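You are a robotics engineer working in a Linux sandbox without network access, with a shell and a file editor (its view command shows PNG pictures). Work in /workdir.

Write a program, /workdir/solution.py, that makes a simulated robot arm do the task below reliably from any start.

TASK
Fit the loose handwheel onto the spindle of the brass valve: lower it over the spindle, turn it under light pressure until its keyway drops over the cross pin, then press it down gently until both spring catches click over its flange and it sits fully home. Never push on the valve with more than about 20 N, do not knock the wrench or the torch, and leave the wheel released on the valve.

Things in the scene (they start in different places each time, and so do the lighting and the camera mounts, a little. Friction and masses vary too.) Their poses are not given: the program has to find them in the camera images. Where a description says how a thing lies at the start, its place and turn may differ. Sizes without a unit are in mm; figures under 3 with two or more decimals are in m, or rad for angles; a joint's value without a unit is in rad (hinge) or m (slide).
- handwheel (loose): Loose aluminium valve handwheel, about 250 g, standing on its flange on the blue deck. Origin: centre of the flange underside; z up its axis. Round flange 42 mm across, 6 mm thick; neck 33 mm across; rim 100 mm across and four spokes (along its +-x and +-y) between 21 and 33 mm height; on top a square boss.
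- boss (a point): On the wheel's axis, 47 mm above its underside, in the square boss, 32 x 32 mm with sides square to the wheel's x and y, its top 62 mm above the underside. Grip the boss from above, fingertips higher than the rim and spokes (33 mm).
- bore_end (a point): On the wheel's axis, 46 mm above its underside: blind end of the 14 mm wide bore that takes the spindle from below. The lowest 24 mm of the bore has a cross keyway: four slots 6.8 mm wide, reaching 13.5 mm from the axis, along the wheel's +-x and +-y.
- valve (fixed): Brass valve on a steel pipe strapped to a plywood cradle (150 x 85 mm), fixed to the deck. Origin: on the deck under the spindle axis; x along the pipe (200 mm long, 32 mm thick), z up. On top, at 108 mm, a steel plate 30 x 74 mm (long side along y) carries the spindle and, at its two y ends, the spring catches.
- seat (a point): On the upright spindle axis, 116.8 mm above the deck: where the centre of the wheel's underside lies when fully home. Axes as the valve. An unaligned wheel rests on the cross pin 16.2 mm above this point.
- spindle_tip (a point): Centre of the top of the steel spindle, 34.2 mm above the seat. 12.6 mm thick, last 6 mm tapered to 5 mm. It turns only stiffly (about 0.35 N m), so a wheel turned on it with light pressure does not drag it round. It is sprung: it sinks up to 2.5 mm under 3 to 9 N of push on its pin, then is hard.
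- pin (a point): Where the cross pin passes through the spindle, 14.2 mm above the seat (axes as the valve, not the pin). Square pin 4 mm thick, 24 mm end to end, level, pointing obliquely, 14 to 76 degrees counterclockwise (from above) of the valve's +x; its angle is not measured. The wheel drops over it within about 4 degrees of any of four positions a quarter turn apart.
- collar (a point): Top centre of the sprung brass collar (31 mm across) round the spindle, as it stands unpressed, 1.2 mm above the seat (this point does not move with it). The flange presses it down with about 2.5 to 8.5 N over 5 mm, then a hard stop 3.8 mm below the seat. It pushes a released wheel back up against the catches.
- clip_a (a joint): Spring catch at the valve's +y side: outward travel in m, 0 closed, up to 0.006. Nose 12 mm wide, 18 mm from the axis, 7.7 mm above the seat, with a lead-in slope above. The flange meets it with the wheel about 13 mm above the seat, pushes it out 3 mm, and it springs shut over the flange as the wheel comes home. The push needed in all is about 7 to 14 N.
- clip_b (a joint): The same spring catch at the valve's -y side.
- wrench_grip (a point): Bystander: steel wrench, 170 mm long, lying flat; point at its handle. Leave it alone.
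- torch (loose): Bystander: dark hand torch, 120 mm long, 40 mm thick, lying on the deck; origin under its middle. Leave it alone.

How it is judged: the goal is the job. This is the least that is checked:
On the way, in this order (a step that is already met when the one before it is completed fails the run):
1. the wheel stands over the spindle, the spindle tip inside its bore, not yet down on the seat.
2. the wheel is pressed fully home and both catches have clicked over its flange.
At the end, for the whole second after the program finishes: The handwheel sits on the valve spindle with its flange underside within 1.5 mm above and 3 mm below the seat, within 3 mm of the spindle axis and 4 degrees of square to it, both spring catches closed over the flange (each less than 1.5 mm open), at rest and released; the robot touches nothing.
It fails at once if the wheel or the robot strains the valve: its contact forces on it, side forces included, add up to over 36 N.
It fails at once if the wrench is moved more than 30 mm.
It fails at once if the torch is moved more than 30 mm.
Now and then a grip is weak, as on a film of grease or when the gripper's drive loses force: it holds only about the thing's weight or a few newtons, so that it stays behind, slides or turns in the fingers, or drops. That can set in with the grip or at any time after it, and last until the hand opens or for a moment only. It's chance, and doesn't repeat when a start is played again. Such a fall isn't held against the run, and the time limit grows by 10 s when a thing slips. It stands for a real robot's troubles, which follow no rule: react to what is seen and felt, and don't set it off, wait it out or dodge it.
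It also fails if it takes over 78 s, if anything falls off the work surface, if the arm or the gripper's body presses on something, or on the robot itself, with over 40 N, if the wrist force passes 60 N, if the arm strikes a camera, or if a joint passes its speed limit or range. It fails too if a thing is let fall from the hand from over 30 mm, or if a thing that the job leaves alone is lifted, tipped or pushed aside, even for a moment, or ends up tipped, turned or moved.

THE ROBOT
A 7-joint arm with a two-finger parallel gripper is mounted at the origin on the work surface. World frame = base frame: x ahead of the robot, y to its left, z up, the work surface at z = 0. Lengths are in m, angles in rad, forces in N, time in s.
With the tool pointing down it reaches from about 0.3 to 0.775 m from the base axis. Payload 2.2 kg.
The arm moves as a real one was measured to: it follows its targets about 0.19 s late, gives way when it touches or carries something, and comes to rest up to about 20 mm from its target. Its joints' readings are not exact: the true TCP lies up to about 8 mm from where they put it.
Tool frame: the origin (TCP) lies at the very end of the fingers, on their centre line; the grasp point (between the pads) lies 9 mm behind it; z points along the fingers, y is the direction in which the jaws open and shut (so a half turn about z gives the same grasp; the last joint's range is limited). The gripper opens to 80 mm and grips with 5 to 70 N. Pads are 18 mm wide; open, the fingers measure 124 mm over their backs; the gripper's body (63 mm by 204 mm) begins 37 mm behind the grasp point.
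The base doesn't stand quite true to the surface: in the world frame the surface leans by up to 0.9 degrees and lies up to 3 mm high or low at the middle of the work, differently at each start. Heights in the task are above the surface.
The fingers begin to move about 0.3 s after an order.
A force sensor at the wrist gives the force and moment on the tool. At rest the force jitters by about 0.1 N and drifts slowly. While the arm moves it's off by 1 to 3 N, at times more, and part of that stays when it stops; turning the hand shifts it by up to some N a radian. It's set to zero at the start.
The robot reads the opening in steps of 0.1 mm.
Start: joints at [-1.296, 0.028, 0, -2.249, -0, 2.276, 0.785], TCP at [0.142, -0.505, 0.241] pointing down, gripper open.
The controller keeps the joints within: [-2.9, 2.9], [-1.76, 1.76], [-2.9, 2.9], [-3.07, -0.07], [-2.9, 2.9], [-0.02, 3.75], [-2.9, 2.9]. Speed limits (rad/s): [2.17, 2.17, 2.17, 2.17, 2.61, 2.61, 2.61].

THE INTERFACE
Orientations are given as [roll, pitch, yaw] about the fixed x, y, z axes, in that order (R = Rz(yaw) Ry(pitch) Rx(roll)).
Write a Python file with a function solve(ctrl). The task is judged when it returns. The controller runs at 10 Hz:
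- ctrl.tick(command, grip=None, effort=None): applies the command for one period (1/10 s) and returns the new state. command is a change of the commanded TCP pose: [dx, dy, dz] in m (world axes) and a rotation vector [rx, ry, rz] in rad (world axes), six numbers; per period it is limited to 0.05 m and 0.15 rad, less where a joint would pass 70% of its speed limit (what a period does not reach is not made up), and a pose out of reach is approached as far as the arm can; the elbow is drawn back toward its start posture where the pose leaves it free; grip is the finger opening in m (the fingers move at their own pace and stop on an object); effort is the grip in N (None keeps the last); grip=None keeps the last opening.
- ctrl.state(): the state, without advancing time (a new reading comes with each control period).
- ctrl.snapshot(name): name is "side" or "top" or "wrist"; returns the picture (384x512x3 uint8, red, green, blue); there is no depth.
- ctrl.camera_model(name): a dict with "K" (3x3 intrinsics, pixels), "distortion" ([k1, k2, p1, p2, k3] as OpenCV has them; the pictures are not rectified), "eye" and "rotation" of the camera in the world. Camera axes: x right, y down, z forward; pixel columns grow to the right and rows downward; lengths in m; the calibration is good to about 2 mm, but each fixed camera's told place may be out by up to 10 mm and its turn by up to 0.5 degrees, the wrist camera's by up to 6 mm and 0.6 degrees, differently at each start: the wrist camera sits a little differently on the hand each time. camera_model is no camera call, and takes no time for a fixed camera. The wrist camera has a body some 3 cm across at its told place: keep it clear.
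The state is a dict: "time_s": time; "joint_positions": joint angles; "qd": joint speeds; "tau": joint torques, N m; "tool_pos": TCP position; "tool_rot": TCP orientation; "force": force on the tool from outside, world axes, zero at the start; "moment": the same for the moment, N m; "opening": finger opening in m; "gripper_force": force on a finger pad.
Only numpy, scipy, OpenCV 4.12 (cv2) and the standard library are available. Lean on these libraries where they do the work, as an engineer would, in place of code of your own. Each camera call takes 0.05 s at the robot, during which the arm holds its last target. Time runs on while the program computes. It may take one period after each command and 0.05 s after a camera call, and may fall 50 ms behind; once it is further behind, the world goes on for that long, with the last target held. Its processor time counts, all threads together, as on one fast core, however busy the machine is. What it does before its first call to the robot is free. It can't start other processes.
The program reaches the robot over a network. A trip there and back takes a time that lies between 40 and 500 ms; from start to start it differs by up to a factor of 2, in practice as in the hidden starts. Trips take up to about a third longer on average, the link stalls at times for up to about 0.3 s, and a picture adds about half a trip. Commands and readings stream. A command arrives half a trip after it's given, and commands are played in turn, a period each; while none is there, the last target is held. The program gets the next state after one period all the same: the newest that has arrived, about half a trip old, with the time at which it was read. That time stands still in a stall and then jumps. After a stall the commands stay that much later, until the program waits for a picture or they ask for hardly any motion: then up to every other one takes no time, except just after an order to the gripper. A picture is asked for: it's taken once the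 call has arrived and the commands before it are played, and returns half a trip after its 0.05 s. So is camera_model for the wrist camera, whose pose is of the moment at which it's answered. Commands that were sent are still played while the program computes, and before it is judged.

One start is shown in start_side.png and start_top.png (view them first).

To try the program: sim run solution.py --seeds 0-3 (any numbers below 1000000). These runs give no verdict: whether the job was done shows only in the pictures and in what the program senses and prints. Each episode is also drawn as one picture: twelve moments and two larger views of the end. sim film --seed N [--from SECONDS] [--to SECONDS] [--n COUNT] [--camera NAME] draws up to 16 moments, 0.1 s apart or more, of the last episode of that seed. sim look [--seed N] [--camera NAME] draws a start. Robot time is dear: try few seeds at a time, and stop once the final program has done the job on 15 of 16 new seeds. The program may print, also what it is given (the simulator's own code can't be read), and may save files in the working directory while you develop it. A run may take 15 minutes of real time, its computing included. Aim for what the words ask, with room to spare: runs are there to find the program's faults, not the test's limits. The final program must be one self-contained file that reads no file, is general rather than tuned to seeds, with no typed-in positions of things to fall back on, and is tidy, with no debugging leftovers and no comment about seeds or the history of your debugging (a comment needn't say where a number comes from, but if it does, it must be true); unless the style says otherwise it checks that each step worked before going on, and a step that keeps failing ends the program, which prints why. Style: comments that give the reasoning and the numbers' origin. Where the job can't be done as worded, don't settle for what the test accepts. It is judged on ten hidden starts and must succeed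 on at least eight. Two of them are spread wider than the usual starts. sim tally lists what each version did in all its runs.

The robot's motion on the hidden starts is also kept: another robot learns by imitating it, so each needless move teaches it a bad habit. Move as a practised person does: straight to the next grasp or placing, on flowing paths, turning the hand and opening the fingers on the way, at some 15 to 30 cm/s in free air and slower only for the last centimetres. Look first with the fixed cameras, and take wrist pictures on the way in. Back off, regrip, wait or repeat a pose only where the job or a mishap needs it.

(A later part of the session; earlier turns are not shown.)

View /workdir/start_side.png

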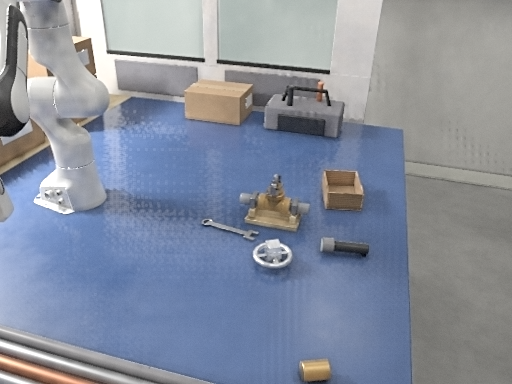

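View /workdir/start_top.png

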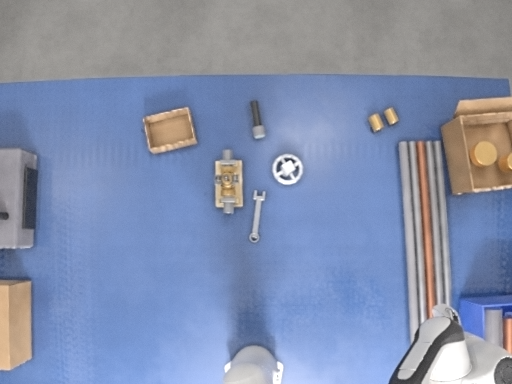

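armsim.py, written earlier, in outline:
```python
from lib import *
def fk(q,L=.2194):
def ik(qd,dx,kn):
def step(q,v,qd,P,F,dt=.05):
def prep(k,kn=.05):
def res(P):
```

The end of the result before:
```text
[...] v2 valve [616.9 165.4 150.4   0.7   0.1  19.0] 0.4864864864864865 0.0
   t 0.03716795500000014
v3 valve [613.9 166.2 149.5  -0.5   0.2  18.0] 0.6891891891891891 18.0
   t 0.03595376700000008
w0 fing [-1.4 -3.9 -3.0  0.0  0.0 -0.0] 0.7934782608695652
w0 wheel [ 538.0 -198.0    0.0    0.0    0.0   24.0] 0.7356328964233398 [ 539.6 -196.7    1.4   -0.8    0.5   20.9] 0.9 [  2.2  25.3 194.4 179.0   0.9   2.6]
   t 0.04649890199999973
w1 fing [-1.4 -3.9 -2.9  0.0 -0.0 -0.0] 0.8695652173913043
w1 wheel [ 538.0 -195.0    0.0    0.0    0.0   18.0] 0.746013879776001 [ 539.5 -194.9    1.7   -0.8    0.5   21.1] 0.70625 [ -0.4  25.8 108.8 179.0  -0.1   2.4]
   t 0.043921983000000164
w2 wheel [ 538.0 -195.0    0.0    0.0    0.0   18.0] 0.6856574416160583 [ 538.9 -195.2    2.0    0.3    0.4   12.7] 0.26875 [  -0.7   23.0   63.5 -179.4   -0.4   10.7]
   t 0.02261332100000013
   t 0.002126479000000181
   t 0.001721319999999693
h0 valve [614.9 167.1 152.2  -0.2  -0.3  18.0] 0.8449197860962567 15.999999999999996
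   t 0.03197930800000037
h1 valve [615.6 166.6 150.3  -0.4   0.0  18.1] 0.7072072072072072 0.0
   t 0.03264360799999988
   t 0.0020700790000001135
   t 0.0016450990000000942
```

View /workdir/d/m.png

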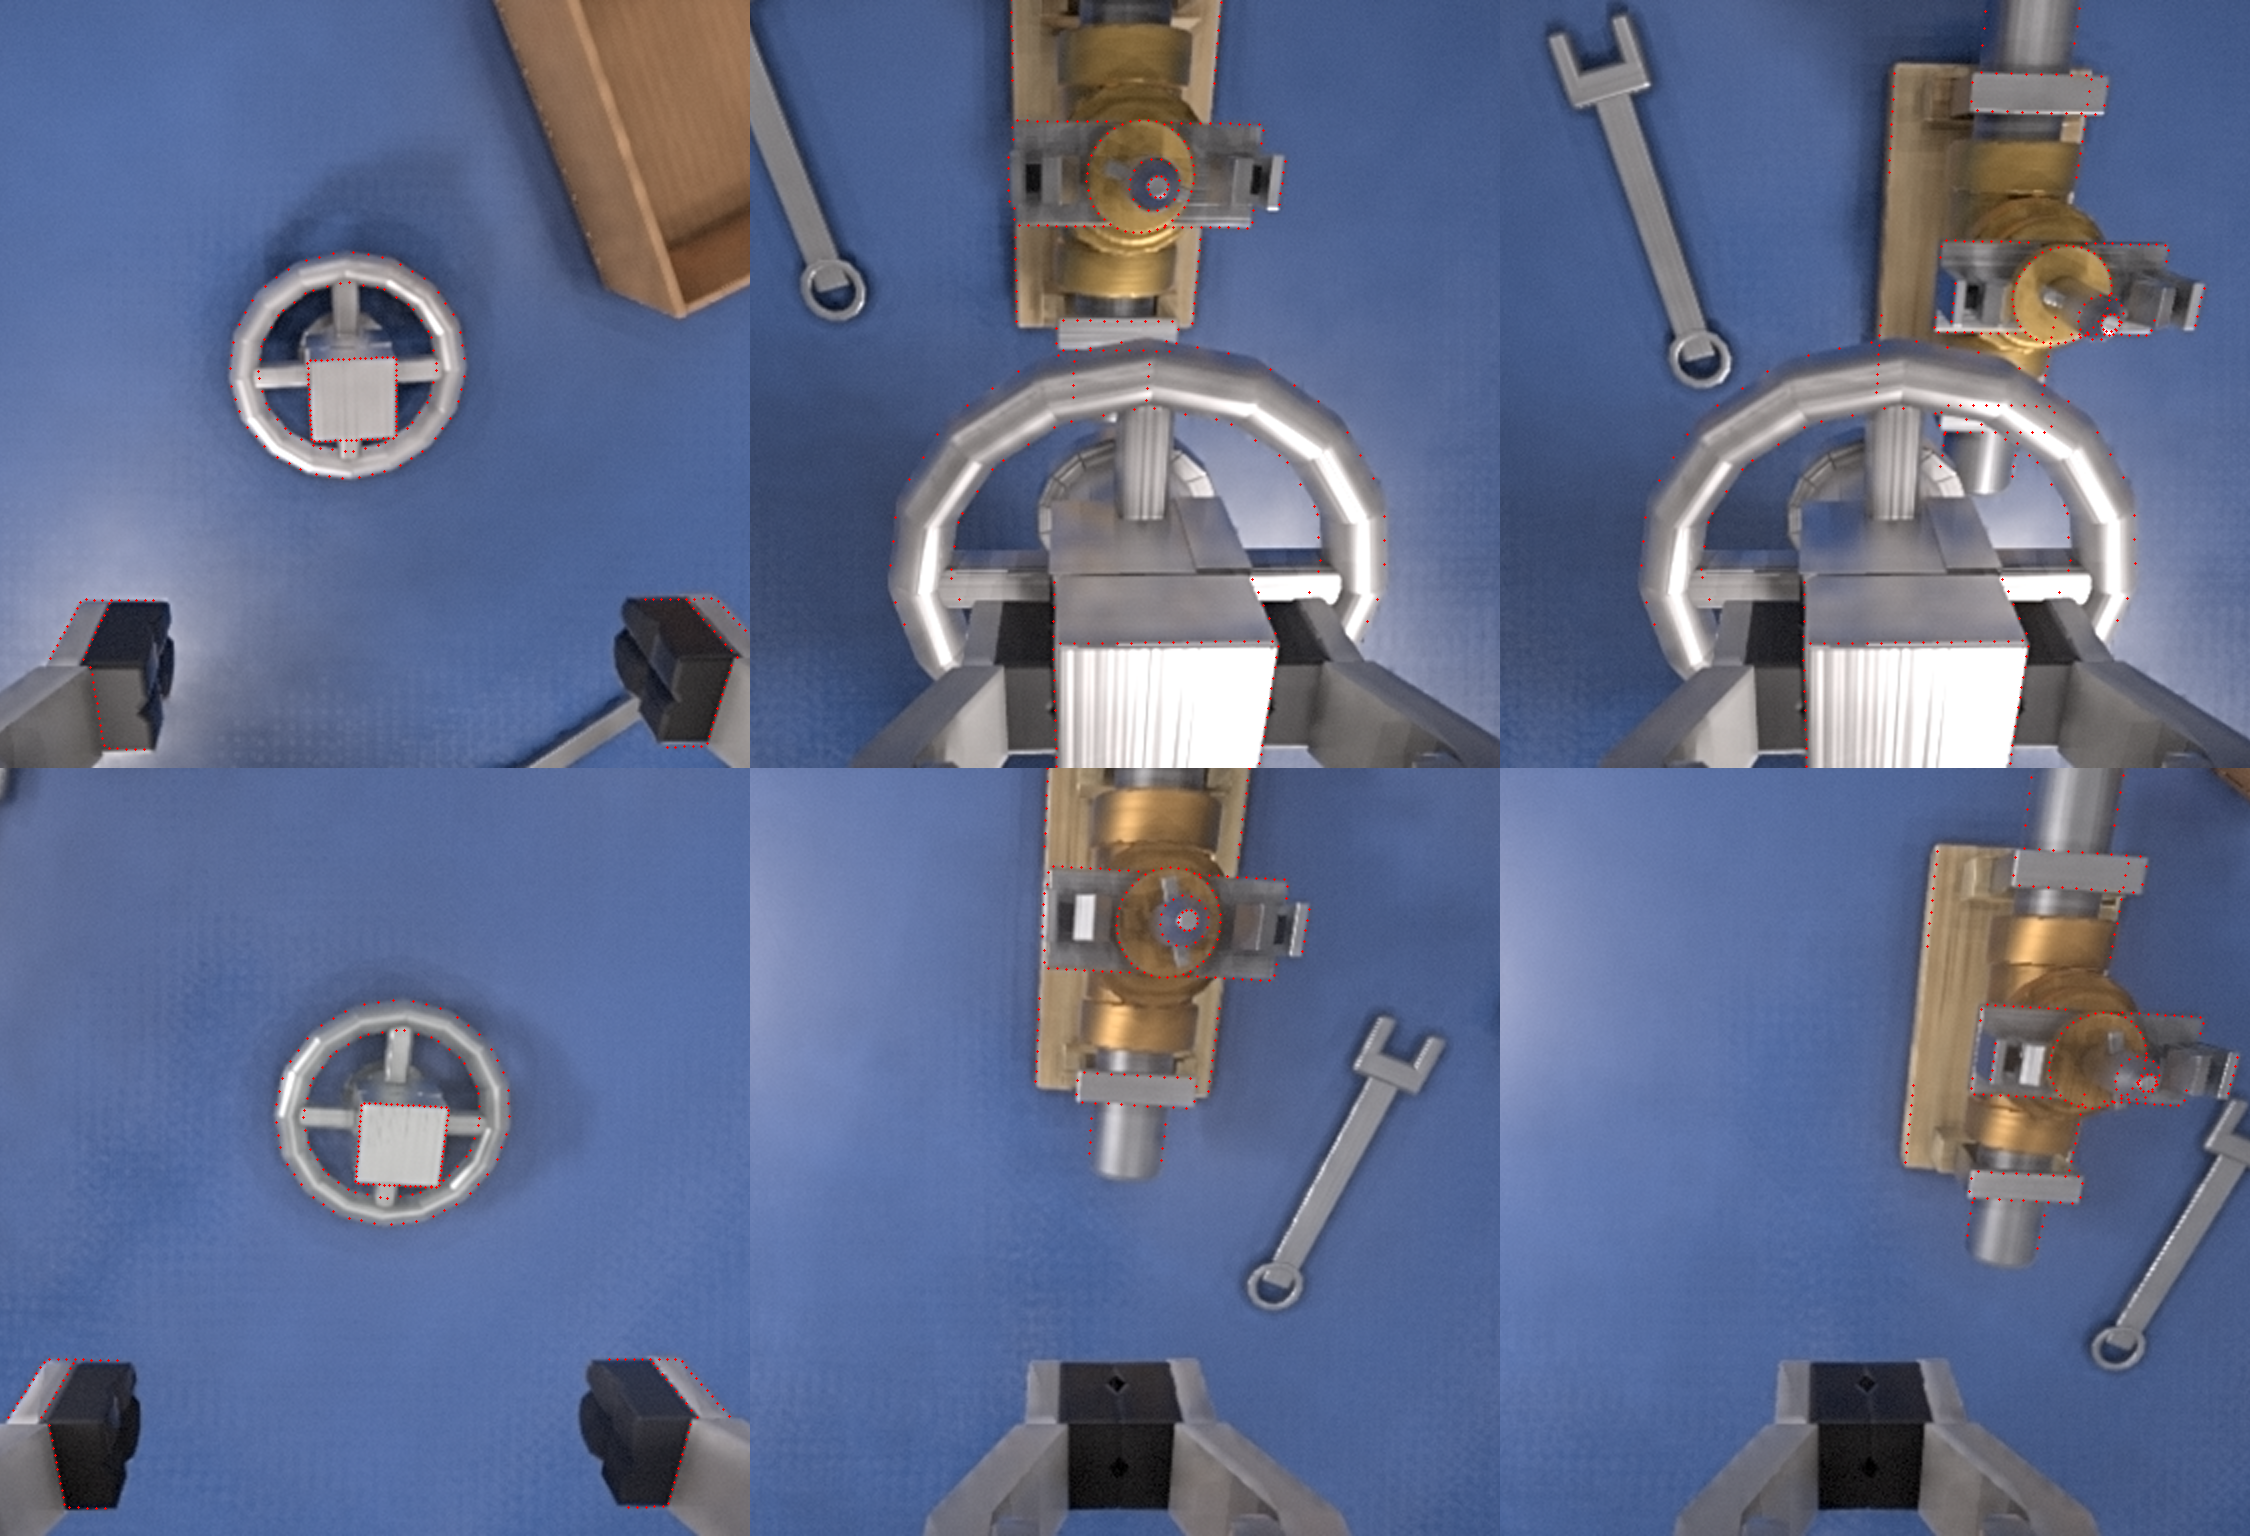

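```bash
cd /workdir; sed -i 's/, -1\.5)/, -2.8)/g; s/-16\.1)/-17.4)/g; s/-16\.5)/-17.8)/g' p_vision.py
cat > p_arm.py <<'E'

# --------------------------------------------------------------------- arm

# Modified DH rows (a, d, alpha) of a Franka arm; they reproduce the reported TCP.
LINKS = [(0, 0.333, 0), (0, 0, -QUARTER), (0, 0.316, QUARTER), (0.0825, 0, QUARTER),
         (-0.0825, 0.384, -QUARTER), (0, 0, QUARTER), (0.088, 0.2194, QUARTER)]
# The arm acts as springs at the TCP and in the joints, with dry friction (N m) in
# the joints. These values reproduce logged free moves to about 1 mm.
TCP_STIFFNESS = np.diag([405, 405, 405, 19, 19, 19])
JOINT_STIFFNESS = np.diag([40, 30, 50, 25, 35, 25, 10])
JOINT_FRICTION = np.array([0.31, 1.02, 0.31, 0.99, 0.58, 0.87, 0.46])


def jacobian(joints):
    T, frames = np.eye(4), []
    for (a, d, alpha), angle in zip(LINKS, joints):
        T = T @ pose((a, 0, 0), (alpha, 0, 0)) @ upright((0, 0, d), angle)
        frames.append(T)
    axes, origins = np.array(frames)[:, :3, 2], np.array(frames)[:, :3, 3]
    return np.vstack([np.cross(axes, T[:3, 3] - origins).T, axes.T])


def pose_from_rpy(position, rpy):
    return pose(position, Rotation.from_euler("xyz", rpy).as_rotvec())


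class Arm:
    """Makes the soft, sticky, late arm follow `target` and push with a chosen force.

    The command is the target plus the spring stretch that friction, load and push
    call for, plus a learned offset for what that model misses.
    """

    FRICTION_SHARE = 0.8  # cancelling all of the friction would make the arm hunt
    REVERSAL = 0.004      # joint travel over which the friction term builds up
    LEARNING = 0.25       # share of the remaining offset learned per period
    LAG = 0.2             # the arm's stated 0.19 s

    def __init__(self, ctrl):
        self.ctrl = ctrl
        self.read(ctrl.state())
        self.target = self.command = self.tool
        self.offset = np.zeros(6)
        self.sliding = np.zeros(7)   # each joint's direction of travel, -1 to 1
        self.aims = [self.target] * 20
        self.forces = [self.wrench] * 4
        self.zero = np.zeros(6)
        self.load = 0.0              # weight in the hand
        self.push = 0.0              # downward force asked of the springs
        self.trip = 0.2              # network round trip, timed at the first look

    def read(self, state):
        self.state = state
        self.time, self.opening = state["time_s"], state["opening"]
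        self.tool = pose_from_rpy(state["tool_pos"], state["tool_rot"])
        self.wrench = np.r_[state["force"], state["moment"]]

    def tare(self):
        self.zero = np.mean(self.forces, 0)

    @property
    def felt(self):
        """Force and moment since the last tare."""
        return np.mean(self.forces[-2:], 0) - self.zero

    @property
    def delay(self):
        """Periods from a command until the readings show its result."""
        return min(round((self.trip + self.LAG) / PERIOD), 9)

    def tick(self, learn=True, **gripper):
        J = jacobian(self.state["joint_positions"])
        aim = moved(self.target, self.offset)
        travel = np.linalg.pinv(J) @ difference(aim, self.aims[-1])
        self.aims = self.aims[1:] + [aim]
        self.sliding = np.clip(self.sliding + travel / self.REVERSAL, -1, 1)
        torque = (self.FRICTION_SHARE * JOINT_FRICTION * self.sliding
                  + J[2] * (self.load - self.push))
        stretch = J @ np.linalg.solve(J.T @ TCP_STIFFNESS @ J + JOINT_STIFFNESS, torque)
        command, before = moved(aim, stretch), self.time
        self.read(self.ctrl.tick(difference(command, self.command), **gripper))
        self.command = command
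        self.fresh = self.time > before  # not so while the link stalls
        if self.fresh:
            self.forces = self.forces[1:] + [self.wrench]
            if learn:
                self.learn_offset()

    def learn_offset(self):
        """Compare the hand with its aim of one delay ago; at speed, timing errors swamp that."""
        i = -1 - self.delay
        motion = difference(self.aims[i + 1], self.aims[i - 1]) / (2 * PERIOD)
        speed = np.linalg.norm(motion[:3]) / (30 * MM)
        trust = 1 / (1 + speed ** 2 + np.r_[0, 0, 0, motion[3:] / 0.05] ** 2)
        self.offset += self.LEARNING * trust * (difference(self.aims[i], self.tool) - self.offset)
        limit = np.repeat([20 * MM, 3 * DEG], 3)
        self.offset = np.clip(self.offset, -limit, limit)

    def glide(self, goal, speed, via=(), watch=None, **gripper):
        """Ease along a Bezier curve with control points `via`, at the given mean speed."""
        start = self.target
        share = np.linspace(0, 1, 60)[:, None]
        curve = [start[:3, 3], *via, goal[:3, 3]]
        while len(curve) > 1:
            curve = [a + share * (b - a) for a, b in zip(curve, curve[1:])]
        path = curve[0] - start[:3, 3]
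        covered = np.r_[0, np.linalg.norm(np.diff(path, axis=0), axis=1).cumsum()]
        turn = difference(goal, start)[3:]
        # A mean of 0.75 rad/s peaks at 0.12 rad a period, inside the controller's 0.15.
        count = int(max(covered[-1] / speed, np.linalg.norm(turn) / 0.75, 0.5) / PERIOD) + 1
        for done in (1 - np.cos(np.pi * np.arange(1, count + 1) / count)) / 2:
            shift = [np.interp(done * covered[-1], covered, axis) for axis in path.T]
            self.target = moved(start, np.r_[shift, done * turn])
            self.tick(**gripper)
            gripper = {}
            if watch:
                watch()

    def wait(self, done, seconds, **options):
        """Hold the target until done() is true; returns whether it came true in time."""
        for _ in range(round(seconds / PERIOD)):
            if done():
                return True
            self.tick(**options)
        return done()

    def settle(self):
        """Give the lagging arm the time to arrive."""
        for _ in range(3):
            self.tick()

    def bear_down(self, force, rate):
        """One period of leaning on the work: build up to `force`, and yield sideways.

        Whatever the hand sinks is taken off the push, so the command advances no faster
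        than `rate` (N/s) stretches the springs, and the hand cannot lunge when a catch gives.
        """
        stiffness = 550  # N/m at the TCP, measured on contact
        sunk = max(self.target[2, 3] - self.tool[2, 3], 0)
        self.push = min(max(self.push - sunk * stiffness, 0) + self.fresh * rate * PERIOD, force)
        side = self.felt[:2] - np.clip(self.felt[:2], -1.2, 1.2)  # less is sensor error
        self.target = pose(np.r_[0.15 * self.fresh * side / stiffness, -sunk]) @ self.target
        self.tick(learn=False)

    def relax(self, **gripper):
        """Stop pushing and stay where the hand is."""
        self.target = pose(UP * (self.tool[2, 3] - self.target[2, 3])) @ self.target
        for self.push in np.linspace(self.push, 0, 4)[1:]:
            self.tick(learn=False, **gripper)
            gripper = {}

E
cat > fake.py <<'E'
import armsim as A,itertools,sys
exec(open('p_head.py').read()+open('p_arm.py').read())
P0=np.load('d/P.npy')
class Fake:
    def __init__(s,rng):
        s.P=P0.copy();s.P[:7]*=rng.uniform(.7,1.3,7);s.P[7:13]+=rng.normal(0,.15,6);s.q=A.Q0.copy();s.qd=s.q.copy();s.v=np.zeros(7);s.t=0;s.F=np.zeros(3);s.d=rng.integers(1,6);s.H=[]
        for i in range(8): s.tick(np.zeros(6))
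    def state(s): return s.H[max(-len(s.H),-1-s.d)]
    def tick(s,c,**k):
        q0=s.qd;s.qd=A.ik(s.qd,c,.05)
        for u in(.25,.75): s.q,s.v=A.step(s.q,s.v,q0+(s.qd-q0)*u,s.P,s.F)
        s.t+=.1;p,R,_=A.fk(s.q);s.H.append(dict(time_s=s.t,opening=0,tool_pos=p,tool_rot=Rotation.from_matrix(R).as_euler('xyz'),force=np.zeros(3),moment=np.zeros(3),joint_positions=s.q));return s.state()
def run(seed,par):
    r=np.random.default_rng(seed);c=Fake(r);a=Arm(c);a.trip=c.d*.1-.05+r.normal(0,.04);a.FRICTION_SHARE,a.REVERSAL,a.LEARNING=par
    sg=r.choice([-1,1]);W=upright((r.uniform(.5,.65),sg*r.uniform(.05,.27),0),r.uniform(-.8,.8));V=upright((r.uniform(.43,.62),-sg*r.uniform(.05,.2),0),r.uniform(-.4,.4))
    at=lambda T,*p:T@pose(p)@POINT_DOWN;E=[];er=lambda:E.append(difference(a.tool,a.target))
    a.glide(at(W,.01,.01,.19),.22);a.settle();a.glide(at(W,0,0,.041),.12,[apply(W,UP*.12)]);a.settle();a.settle();er()
    c.F[2]=-2.6;a.load=2.5;a.glide(at(V,-.062,0,.225),.2,[apply(W,UP*.24)]);a.settle()
    g=at(V@upright(yaw=r.uniform(-.7,.7)),.005,0,.197);a.glide(g,.065,[g[:3,3]+UP*.02])
    for i in range(a.delay+1):a.tick()
    er();a.settle();a.settle();er();a.settle();a.settle();er()
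    return np.array(E)
def f(par):
    E=np.array([run(s,par) for s in range(16)]);rms=lambda x:np.sqrt((x**2).sum(-1).mean(0)).round(1)
    return par,rms(E[...,:2]*1e3),rms(E[...,2:3]*1e3),rms(E[...,3:5]/DEG)
from multiprocessing import Pool
for x in Pool(4).map(f,[(0,1,0),(0,1,.25)]+list(itertools.product((.6,.8,1),(.002,.004,.008),(.15,.3,.5)))):print(*x)
E
OMP_NUM_THREADS=1 python3 fake.py
```

```text
(0, 1, 0) [6.5 5.4 5.4 5.3] [0.6 2.8 3.  3.2] [0.9 0.9 0.9 0.9]
(0, 1, 0.25) [4.4 7.2 3.3 0.8] [3.8 1.9 1.2 0.5] [1.4 0.7 0.5 0.3]
(0.6, 0.002, 0.15) [6.1 2.9 1.7 1. ] [1.2 1.2 1.  0.6] [0.6 0.6 0.4 0.3]
(0.6, 0.002, 0.3) [5.8 3.5 1.1 0.8] [2.5 1.  0.9 0.2] [0.6 0.6 0.3 0.2]
(0.6, 0.002, 0.5) [5.4 3.6 1.  0.9] [3.4 1.1 0.8 0.3] [0.6 0.6 0.2 0.1]
(0.6, 0.004, 0.15) [6.4 2.7 1.6 1.1] [1.1 1.1 1.2 0.8] [0.6 0.6 0.4 0.3]
(0.6, 0.004, 0.3) [6.1 3.3 1.3 1.1] [2.5 1.1 0.9 0.3] [0.7 0.7 0.4 0.2]
(0.6, 0.004, 0.5) [5.6 3.6 1.2 1. ] [3.4 1.2 0.7 0.3] [0.6 0.7 0.3 0.1]
(0.6, 0.008, 0.15) [6.7 2.5 1.6 1.2] [1.1 1.1 1.3 1. ] [0.7 0.7 0.4 0.3]
(0.6, 0.008, 0.3) [6.4 3.1 1.3 1.1] [2.5 1.1 1.1 0.6] [0.7 0.7 0.4 0.2]
(0.6, 0.008, 0.5) [6.  3.3 1.4 1. ] [3.4 1.2 0.8 0.6] [0.7 0.7 0.3 0.2]
(0.8, 0.002, 0.15) [6.3 2.2 1.4 1.2] [1.1 1.6 1.4 0.6] [0.4 0.6 0.4 0.2]
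(0.8, 0.002, 0.3) [6.1 2.6 1.4 1. ] [2.2 1.3 0.7 0.5] [0.4 0.7 0.3 0.2]
(0.8, 0.002, 0.5) [5.8 2.9 1.5 0.8] [3.2 1.2 0.7 0.5] [0.4 0.7 0.2 0.2]
(0.8, 0.004, 0.15) [6.7 2.1 1.5 1.5] [1.  1.5 1.6 0.8] [0.5 0.7 0.4 0.2]
(0.8, 0.004, 0.3) [6.6 2.3 1.6 1.2] [2.1 1.3 1.1 0.7] [0.5 0.7 0.4 0.2]
(0.8, 0.004, 0.5) [6.3 2.6 1.6 0.9] [3.1 1.3 0.8 0.7] [0.4 0.8 0.2 0.2]
(0.8, 0.008, 0.15) [7.1 2.  1.6 1.6] [1.  1.4 1.7 1.2] [0.5 0.7 0.5 0.3]
(0.8, 0.008, 0.3) [7.1 2.2 1.7 1.1] [2.2 1.3 1.3 0.8] [0.6 0.8 0.4 0.2]
(0.8, 0.008, 0.5) [6.8 2.4 1.8 1.2] [3.1 1.3 1.2 0.9] [0.6 0.8 0.3 0.2]
(1, 0.002, 0.15) [6.4 1.7 1.5 1.2] [1.4 2.  1.1 1.2] [0.4 0.7 0.3 0.2]
(1, 0.002, 0.3) [6.4 2.  1.4 1.4] [2.1 1.8 0.8 1.2] [0.4 0.7 0.2 0.2]
(1, 0.002, 0.5) [6.1 2.4 1.5 1.4] [3.1 1.8 1.1 1.2] [0.3 0.6 0.2 0.3]
(1, 0.004, 0.15) [7.  1.9 2.1 1.3] [1.3 1.9 1.6 1.3] [0.4 0.7 0.4 0.3]
(1, 0.004, 0.3) [7.1 1.9 1.9 1.4] [1.9 1.8 1.  1.4] [0.4 0.8 0.2 0.3]
(1, 0.004, 0.5) [6.8 2.1 1.7 1.5] [2.9 1.8 1.1 1.4] [0.4 0.8 0.2 0.3]
(1, 0.008, 0.15) [7.5 2.3 2.6 2. ] [1.3 1.9 2.  1.1] [0.5 0.8 0.4 0.3]
(1, 0.008, 0.3) [7.7 2.  2.4 1.6] [1.9 1.8 1.7 1.3] [0.6 0.8 0.3 0.3]
(1, 0.008, 0.5) [7.5 2.2 2.2 1.7] [2.9 1.8 1.3 1.4] [0.6 0.8 0.2 0.3]
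```

```bash
cd /workdir; python3 - <<'E'
s=open('p_arm.py').read()
s=s.replace("with dry friction (N m) in\n# the joints.","with dry friction and a\n# steady sag (both N m) in the joints.")
s=s.replace("0.87, 0.46])\n","0.87, 0.46])\nJOINT_SAG = np.array([-0.03, 1.45, -0.43, -0.87, -0.64, 0.02, -0.02])\n")
s=s.replace("* self.sliding\n","* self.sliding - JOINT_SAG\n").replace("REVERSAL = 0.004","REVERSAL = 0.003").replace("LEARNING = 0.25 ","LEARNING = 0.3  ")
open('p_arm.py','w').write(s)
E
sed -i 's/^for x in Pool.*/for x in Pool(4).map(f,[(.8,.003,.3),(.9,.003,.3),(.8,.002,.2)]):print(*x)/' fake.py; OMP_NUM_THREADS=1 python3 fake.py
cat > p_task.py <<'E'

# --------------------------------------------------------------------- job

GRIP_HEIGHT = 40 * MM   # fingertips 7 mm above the spokes, the whole pad on the boss
GRIP = pose(UP * GRIP_HEIGHT) @ POINT_DOWN  # the tool in the wheel's frame
GRIP_FORCE = 60         # leaves friction to spare over the 17 N press
OPEN = 60 * MM          # 14 mm free on each side of the boss
WEIGHT = 2.5
LOOK_HEIGHT = 0.19      # the empty fingers pass 4 cm over the spindle
LIGHT_PUSH = 5          # loads the sprung spindle a little, so the pin snaps into the keyway
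FIRM_PUSH = 17          # between the 14 N the catches may need and the 20 N allowed
LEAD = 14 * DEG         # land this far short of the keyway, clear of its 4 degree window
ATTEMPTS = 4
REACH = (0.18, 0.9, -0.5, 0.5)  # the deck ahead of the robot, with room for the templates


class Job:
    def __init__(self, ctrl):
        self.ctrl = ctrl
        self.arm = Arm(ctrl)
        self.home = self.arm.tool
        self.lens = self.mount = None  # wrist camera: its model, its pose on the tool
        self.wheel = self.valve = None
        self.held = None               # the wheel in the tool frame, while gripped
        self.pin = None                # the pin's angle on the valve, if it was seen
        self.on_spindle = False

    # ---- looking

    def look_from_top(self):
        model = self.ctrl.camera_model("top")
        picture = Picture(self.ctrl.snapshot("top"), model,
                          pose_from_rpy(model["eye"], model["rotation"]))

        def grid(cell):
            return np.arange(*REACH[:2], cell), np.arange(*REACH[2:], cell)

        # In trial pictures the wheel scored over 0.8 and the valve over 0.5;
        # other things up to 0.52 and 0.31.
        wheel, score = picture.spot_wheel(*grid(3 * MM))
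        if score < 0.56:
            raise Mishap("the top camera shows no upright wheel")
        if self.valve is None:
            valve, score = picture.spot_valve(*grid(4 * MM))
            if score < 0.3:
                raise Mishap("the top camera shows no valve")
            self.valve = valve
        self.wheel = wheel

    def survey(self):
        arm = self.arm
        self.lens = self.ctrl.camera_model("wrist")
        self.mount = inv(arm.tool) @ pose_from_rpy(self.lens["eye"], self.lens["rotation"])
        self.look_from_top()
        # The two calls take two and a half trips and 0.1 s.
        arm.trip = np.clip((self.ctrl.state()["time_s"] - arm.time - 0.1) / 2.5, 0.05, 0.6)

    def look(self):
        image = self.ctrl.snapshot("wrist")
        self.arm.read(self.ctrl.state())
        return Picture(image, self.lens, self.arm.tool @ self.mount)

    def correct_mount(self, picture):
        """Shift the camera until the fingertips appear where they are."""
        picture.camera = self.mount
        edges = finger_edges(self.arm.opening)
        fingers = picture.search(edges, [np.eye(4)], (8, 8, 9), (1, 1, 1.5))
        fingers, support = picture.fit(edges, fingers, [0.02 * DEG] * 3)
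        if support > 0.4:  # otherwise the told place must do; the pads tolerate its 6 mm
            self.mount = inv(fingers) @ self.mount
        picture.camera = self.arm.tool @ self.mount

    def see_wheel_on_deck(self, picture):
        around = np.arange(-0.13, 0.13, 3 * MM)
        wheel, _ = picture.spot_wheel(self.wheel[0, 3] + around, self.wheel[1, 3] + around)
        guesses = [wheel @ upright(yaw=a * DEG) for a in (-6, 0, 6)]
        wheel = picture.search(WHEEL, guesses, (6, 6, 12), (1.5, 1.5, 3))
        return picture.fit(WHEEL, wheel, (0.5 * DEG, 0.5 * DEG, 10 * DEG))

    def see_wheel_on_spindle(self, picture):
        guesses = [self.valve @ upright(UP * (SEAT + ON_PIN / 2), a * DEG) for a in range(0, 90, 5)]
        wheel = picture.search(WHEEL, guesses, (3, 3, 10), (1.5, 1.5, 2))
        return picture.fit(WHEEL, wheel, (DEG, DEG, 10 * DEG))

    def see_held_wheel(self, picture):
        """The pads fix all but a slide along them and a swing about the jaws' axis."""
        def attempt(swings, reach):
            guesses = [pose(rotvec=(0, a * DEG, 0)) @ inv(GRIP) for a in swings]
            held = picture.search(HELD_WHEEL, guesses, reach, (1, 1, 1.5))
            return picture.fit(HELD_WHEEL, held, (0.5 * DEG, 3 * DEG, DEG))

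        camera, picture.camera = picture.camera, self.mount
        held, support = attempt([0], (7, 1, 9))
        if support < 0.6:
            held, support = max((held, support), attempt(range(-20, 21, 4), (12, 2, 18)),
                                key=lambda item: item[1])
        picture.camera = camera
        if support < 0.4:
            raise Mishap("the wheel is not seen in the fingers")
        self.held = held

    def see_valve(self, picture):
        guesses = [self.valve @ upright(yaw=a * DEG) for a in (-5, 0, 5)]
        valve = picture.search(VALVE, guesses, (22, 22, 6), (2, 2, 6))
        guesses = [valve @ upright(yaw=a * DEG) for a in (-4, -2, 0, 2, 4)]
        valve = picture.search(VALVE, guesses, (2, 2, 8), (1, 1, 2))
        valve, support = picture.fit(VALVE, valve, (0.5 * DEG, 0.5 * DEG, 10 * DEG))
        if support < 0.5:
            raise Mishap("the valve is not seen clearly from the wrist")
        self.valve, self.pin = valve, picture.pin_angle(valve)

    # ---- where the held wheel is

    def on_valve(self, tool):
        """The held wheel's pose relative to the seat."""
        return pose(-UP * SEAT) @ inv(self.valve) @ tool @ self.held

    def tool_for(self, wheel_on_valve):
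        return self.valve @ pose(UP * SEAT) @ wheel_on_valve @ inv(self.held)

    def height(self):
        return self.on_valve(self.arm.tool)[2, 3]

    def check_grip(self):
        if self.arm.opening < 27 * MM:  # the boss is 32 mm
            self.held = None
            raise Mishap("the wheel slipped out of the fingers")

    # ---- steps

    def grip_pose(self):
        """Of the four ways to grip the boss, the least turn that keeps clear of the valve."""
        # At gripping height the gripper's body and the camera are below the valve's top.
        hand = np.array([(x, y, 0) for x in (-32, 32) for y in (-102, -50, 50, 102)]
                        + [(95, -30, 0), (95, 10, 0)]) * MM

        def cost(tool):
            beyond = abs(apply(inv(self.valve) @ tool, hand)[:, :2]) - np.array([50, 40]) * MM
            gap = np.linalg.norm(np.maximum(beyond, 0), axis=1).min()
            crowding = 0 if self.on_spindle else max(30 - gap / MM, 0) * 6 * DEG
            return abs(wrap(yaw_of(tool) - yaw_of(self.valve))) + crowding

        return min((self.wheel @ upright(yaw=k * QUARTER) @ GRIP for k in range(4)), key=cost)

    def reach_for_wheel(self):
        """From the parking place to above the wheel, and measure it there."""
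        arm, rough = self.arm, self.wheel
        above = pose(UP * (LOOK_HEIGHT - GRIP_HEIGHT)) @ self.grip_pose()
        middle = (arm.target[:3, 3] + above[:3, 3]) / 2
        middle[:2] *= max(1, 0.48 / np.linalg.norm(middle[:2]))  # swing round the base
        arm.glide(above, 0.25, [middle])
        arm.settle()
        picture = self.look()
        self.correct_mount(picture)
        wheel, support = self.see_wheel_on_deck(picture)
        if support < 0.5:
            raise Mishap("the wheel is not seen clearly from the wrist")
        self.wheel = wheel
        return wheel[:3, 3] - rough[:3, 3]

    def find_wheel_again(self):
        """After a slip: look under the hand and, failing that, clear the top camera's view."""
        arm = self.arm
        arm.load = 0.0
        arm.relax(grip=OPEN)
        arm.wait(lambda: arm.opening > 40 * MM, 1.5)
        x, y, z = arm.tool[:3, 3]
        at_valve = np.linalg.norm(arm.tool[:2, 3] - self.valve[:2, 3]) < 30 * MM
        level = LOOK_HEIGHT + (0.09 if at_valve else 0)
        arm.glide(upright((x, y, max(z, level)), yaw_of(arm.tool)) @ POINT_DOWN, 0.15)
        arm.settle()
        picture = self.look()
        self.wheel = upright((x, y, 0))
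        for self.on_spindle in (True, False) if at_valve else (False,):
            see = self.see_wheel_on_spindle if self.on_spindle else self.see_wheel_on_deck
            wheel, support = see(picture)
            if support > 0.5:
                self.wheel = wheel
                return
        arm.glide(self.home, 0.28, [np.array([0.45, -0.3, self.home[2, 3]])])
        self.look_from_top()
        self.reach_for_wheel()

    def grip_wheel(self):
        arm, goal = self.arm, self.grip_pose()
        arm.glide(goal, 0.13, [goal[:3, 3] + UP * 0.08], grip=OPEN)
        # Closing takes over 0.5 s, in which the hand covers the last of the way.
        if not arm.wait(lambda: np.linalg.norm(difference(arm.tool, goal)[:3]) < 10 * MM, 2):
            raise Mishap("the fingers did not get down beside the boss")
        arm.tick(grip=0.0, effort=GRIP_FORCE)
        arm.wait(lambda: arm.opening < 35 * MM, 2.5)
        arm.tick(learn=False)
        if not 29 * MM < arm.opening < 35 * MM:
            raise Mishap("the fingers did not close squarely on the boss")
        self.held, arm.load = inv(GRIP), WEIGHT

    def carry_to_valve(self):
        """Stop with the camera over the spindle, the last place where the wheel does not hide it."""
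        arm = self.arm
        short = np.clip(self.on_valve(arm.tool)[1, 3], -20 * MM, -2 * MM)
        goal = self.tool_for(pose((-62 * MM, short, TIP + 32 * MM)))
        # Rise first, the more steeply the nearer the valve stands.
        top = np.r_[arm.target[:2, 3], goal[2, 3] + 10 * MM]
        near = np.linalg.norm(top[:2] - self.valve[:2, 3]) < 0.22
        arm.glide(goal, 0.2, [top] * (2 if near else 1), self.check_grip)
        arm.settle()
        picture = self.look()
        self.check_grip()
        self.see_held_wheel(picture)
        self.see_valve(picture)

    def lower_onto_pin(self):
        arm = self.arm
        # With the pin unseen, start clear of the lowest angle it can have.
        angle = 4 * DEG if self.pin is None else wrap(self.pin - LEAD, QUARTER)
        hover = self.tool_for(upright(UP * (TIP + 5 * MM), angle))
        arm.glide(hover, 0.07, [hover[:3, 3] + UP * 22 * MM], self.check_grip)
        for _ in range(arm.delay):
            arm.tick()
        # The 5 mm tip finds the 14 mm bore from 4.5 mm off; most of that is left to vision.
        arm.wait(lambda: np.linalg.norm(self.on_valve(arm.tool)[:2, 3]) < 1.5 * MM, 2.5)
        arm.tare()

        def watch():
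            self.check_grip()
            if arm.felt[2] > 12:
                raise Mishap("the wheel met the spindle beside its bore")

        arm.glide(self.tool_for(upright(UP * ON_PIN, angle)), 0.025, watch=watch)
        self.lean(LIGHT_PUSH)
        if self.height() > ON_PIN + 5 * MM:
            raise Mishap("the wheel did not slide down the spindle")
        self.on_spindle = True

    def lean(self, force):
        """Bear down until the wheel rests under about this force."""
        arm, heights, ask = self.arm, [], force
        for _ in range(40):
            arm.bear_down(ask, 12)
            self.check_grip()
            heights += [self.height()] * arm.fresh
            if len(heights) > arm.delay + 2 and np.ptp(heights[-3:]) < 0.3 * MM:
                if arm.felt[2] > force - 1.5:
                    return
                ask = min(ask + 0.4, force + 6)

    def turn_until_drop(self, angle, speed):
        """Turn about the wheel's axis by up to `angle`; returns whether the wheel dropped.

        Dragging the spindle round would put 29 N of side force on its pin (0.35 N m at
        12 mm), so the turn ends at the first sign that the keyway has caught.
        """
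        arm = self.arm
        rest, push, twist = self.height(), arm.push, arm.felt[5]
        count = int(abs(angle) / (speed * PERIOD)) + 1
        for step in [angle / count] * count + [0] * arm.delay:
            arm.target = arm.target @ self.held @ upright(yaw=step) @ inv(self.held)
            arm.bear_down(push, 4)
            self.check_grip()
            caught = abs(arm.felt[5] - twist) > 0.15
            if caught:  # take back the part of the turn that the hand has not made
                ahead = wrap(yaw_of(arm.target) - yaw_of(arm.tool)) + np.sign(angle) * 3 * DEG
                arm.target = arm.target @ self.held @ upright(yaw=-ahead) @ inv(self.held)
            if caught or self.height() < rest - 1.5 * MM:
                return True
        return False

    def find_keyway(self, by_feel):
        if not by_feel:
            # The pin's angle is known, so the turn can be brisk and still not overshoot.
            missing = wrap(self.pin - yaw_of(self.on_valve(self.arm.tool)), QUARTER)
            self.turn_until_drop(missing, 15 * DEG)
            return
        # Slow enough to stop inside the keyway's play, however late the readings are.
        speed = 4 * DEG / (self.arm.delay * PERIOD)
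        for angle in (92,) if self.pin is None else (15, -92):
            if self.turn_until_drop(angle * DEG, speed):
                return
        raise Mishap("the keyway did not drop over the pin")

    def press_home(self):
        """Press until the wheel is past the seat or stands still under the full push."""
        arm, heights, ask = self.arm, [], FIRM_PUSH - 2
        for _ in range(70):
            arm.bear_down(ask, 7)
            self.check_grip()
            heights += [self.height()] * arm.fresh
            if self.height() < -1.5 * MM:
                break
            if arm.felt[2] > FIRM_PUSH:
                ask = arm.push - 0.3
            elif arm.push >= ask and arm.fresh:
                ask = min(ask + 0.1 * (FIRM_PUSH - arm.felt[2]), FIRM_PUSH + 6)
            if len(heights) > 6 and np.ptp(heights[-6:]) < 0.2 * MM and arm.felt[2] > FIRM_PUSH - 1.5:
                break
        # Fingers that slid down the boss would feign depth, so look where the wheel is.
        self.see_held_wheel(self.look())
        return self.height()

    def release(self):
        arm = self.arm
        arm.relax(grip=OPEN)
        arm.load, self.held = 0.0, None
        if not arm.wait(lambda: arm.opening > 38 * MM, 2.5, learn=False):
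            raise Mishap("the fingers did not open")

    def seat_wheel(self):
        arm, by_feel = self.arm, self.pin is None
        for _ in range(3):
            before = self.held
            self.find_keyway(by_feel)
            height = self.press_home()
            # The 6 mm flange is under the noses at 7.7 mm once it is within 1.7 mm of the seat.
            if height < 0.3 * MM:
                return
            slipped = np.linalg.norm(difference(self.held, before)[:3]) > 2.5 * MM
            print(f"The wheel stopped {height / MM:.1f} mm above the seat"
                  + (" and slid in the fingers." if slipped else "."))
            by_feel = not slipped and height > ON_PIN - 4 * MM
            if slipped:
                self.wheel = arm.tool @ self.held
                self.release()
                self.regrip()
            else:
                self.lean(LIGHT_PUSH)
        raise Mishap("the wheel does not go home")

    def regrip(self):
        self.arm.tare()
        self.arm.zero[2] -= WEIGHT
        self.grip_wheel()
        self.see_held_wheel(self.look())
        self.lean(LIGHT_PUSH)

    def run(self):
        self.survey()
        for attempt in range(ATTEMPTS):
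            try:
                if attempt == 0:
                    # The top camera's error at the wheel is much the same at the valve.
                    self.valve = pose(self.reach_for_wheel()) @ self.valve
                elif self.held is None:
                    self.find_wheel_again()
                else:
                    self.arm.relax()
                if self.held is None:
                    self.regrip() if self.on_spindle else self.grip_wheel()
                if not self.on_spindle:
                    self.carry_to_valve()
                    self.lower_onto_pin()
                self.seat_wheel()
                self.release()
                self.arm.glide(pose(UP * 0.08) @ self.arm.target, 0.13)
                self.arm.settle()
                return
            except Mishap as mishap:
                print(f"Attempt {attempt + 1}: {mishap}.")
        raise Mishap(f"no success in {ATTEMPTS} attempts")


def solve(ctrl):
    job = Job(ctrl)
    try:
        job.run()
        print("The wheel is home and released.")
    except Mishap as mishap:
        job.arm.relax()
        print(f"Stopped: {mishap}.")
E
cat > p_dbg.py <<'E'

import pickle,sys
np.set_printoptions(precision=1,suppress=True,linewidth=170,floatmode='fixed')
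_solve=solve
def sh(T): return np.r_[T[:3,3]*1e3,Rotation.from_matrix(T[:3,:3]).as_euler('xyz',degrees=True)]
def solve(ctrl):
    LOG=[];PICS=[];J=[]
    i0=Job.__init__
    def init(s,c): i0(s,c);J.append(s)
    Job.__init__=init
    t0=Arm.tick
    def tick(a,*x,**k):
        t0(a,*x,**k);f=sys._getframe(1)
        while not isinstance(f.f_locals.get('self'),Job) and f.f_back: f=f.f_back
        j=J[0];LOG.append(dict(ph=f.f_code.co_name,s=a.state,cmd=a.command,tgt=a.target,tool=a.tool,off=a.offset.copy(),push=a.push,felt=a.wrench-a.zero,w=None if j.held is None else j.on_valve(a.tool)))
    Arm.tick=tick
    f0=Picture.fit
    def fit(p,e,T,sp):
        R,q=f0(p,e,T,sp);n='valve' if e is VALVE else 'wheel' if e is WHEEL else 'held' if e is HELD_WHEEL else 'fing'
        print('%.1f'%J[0].arm.time,n,sh(R),'%.2f'%q);PICS.append((n,p.image,p.camera,T,R,q));return R,q
    Picture.fit=fit
    try: _solve(ctrl)
    finally:
        j=J[0];Job.__init__=i0;Arm.tick=t0;Picture.fit=f0;tag='%d_%d'%tuple(j.valve[:2,3]*1e3)
        print('tag',tag,'pin',j.pin and round(j.pin/DEG,1),'trip %.2f'%j.arm.trip,'maxFz %.1f'%max(l['felt'][2] for l in LOG),'min h %.1f'%min([99]+[l['w'][2,3]*1e3 for l in LOG if l['w'] is not None and l['ph'] in('press_home','release')]))
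        pickle.dump((LOG,[(p[0],p[1].astype(np.uint8))+p[2:] for p in PICS],j.lens),open('/workdir/d/r_%s.pkl'%tag,'wb'))
E
cat > mk.sh <<'E'
cat p_head.py p_vision.py p_arm.py p_task.py > solution.py; cat solution.py p_dbg.py > dev.py
E
cat > show.py <<'E'
exec(open('dev.py').read())
L,_,_=pickle.load(open(f'd/r_{sys.argv[1]}.pkl','rb'));a,b=map(float,sys.argv[2:4])
for l in L:
    s=l['s']
    if a<=s['time_s']<=b: print('%.1f'%s['time_s'],l['ph'][:6],'e',difference(l['tool'],l['tgt'])[:3]*1e3,'o',l['off'][:3]*1e3,'w',None if l['w'] is None else sh(l['w']),'p%.1f'%l['push'],l['felt'][:3],'%.2f %.1f %.0f'%(l['felt'][5],s['opening']*1e3,s['gripper_force']))
E
sh mk.sh; sim run dev.py --seeds 0-1
```

```text
(0.8, 0.003, 0.3) [6.  2.3 1.3 1.1] [2.4 1.3 0.8 0.6] [0.5 0.7 0.3 0.2]
(0.9, 0.003, 0.3) [6.2 2.  1.6 0.9] [2.2 1.5 1.  0.8] [0.4 0.7 0.3 0.2]
(0.8, 0.002, 0.2) [5.9 2.3 1.2 1.2] [2.  1.3 0.8 0.5] [0.4 0.6 0.3 0.2]
seed 0: ran (19.46 s, 0.13 s of it while the program computed)
  peaks (forces smoothed over 0.04 s; joint_speed as a share of its limit): {'wrist_N': 5.34, 'joint_speed': 0.32}
  printed:
    4.5 fing [-2.6  2.2 -2.4  0.0  0.0 -0.0] 0.77
    4.5 wheel [597.1 262.5   7.7  -0.5  -0.7  43.8] 0.72
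    10.0 held [ -7.1   0.6  44.3 179.9   1.8  -0.4] 0.70
    10.0 valve [ 452.0 -147.0    2.5    0.2    0.1  -19.1] 0.76
    16.4 held [ -7.2   0.7  43.7 179.7   1.5  -0.3] 0.74
    The wheel is home and released.
    tag 452_-147 pin 71.5 trip 0.09 maxFz 6.8 min h -1.9
seed 1: ran (17.03 s, 0.12 s of it while the program computed)
  peaks (forces smoothed over 0.04 s; joint_speed as a share of its limit): {'wrist_N': 4.0, 'joint_speed': 0.24}
  printed:
    3.3 fing [-1.4 -4.0 -1.6  0.0 -0.0 -0.0] 0.83
    3.3 wheel [ 537.6 -197.4    2.9   -0.6    0.7   20.7] 0.89
    8.3 held [   2.0   -0.3   41.4 -179.7    0.9    0.2] 0.68
    8.3 valve [615.5 163.8   1.2  -0.3   0.1  17.8] 0.71
    14.0 held [   1.6   -0.2   41.6 -179.8    0.4    0.4] 0.74
    The wheel is home and released.
    tag 615_163 pin 16.0 trip 0.12 maxFz 6.0 min h -1.6
seed 0 drawn, picture: /workdir/pics/film_6_0.png
seed 1 drawn, picture: /workdir/pics/film_6_1.png
2 run
```

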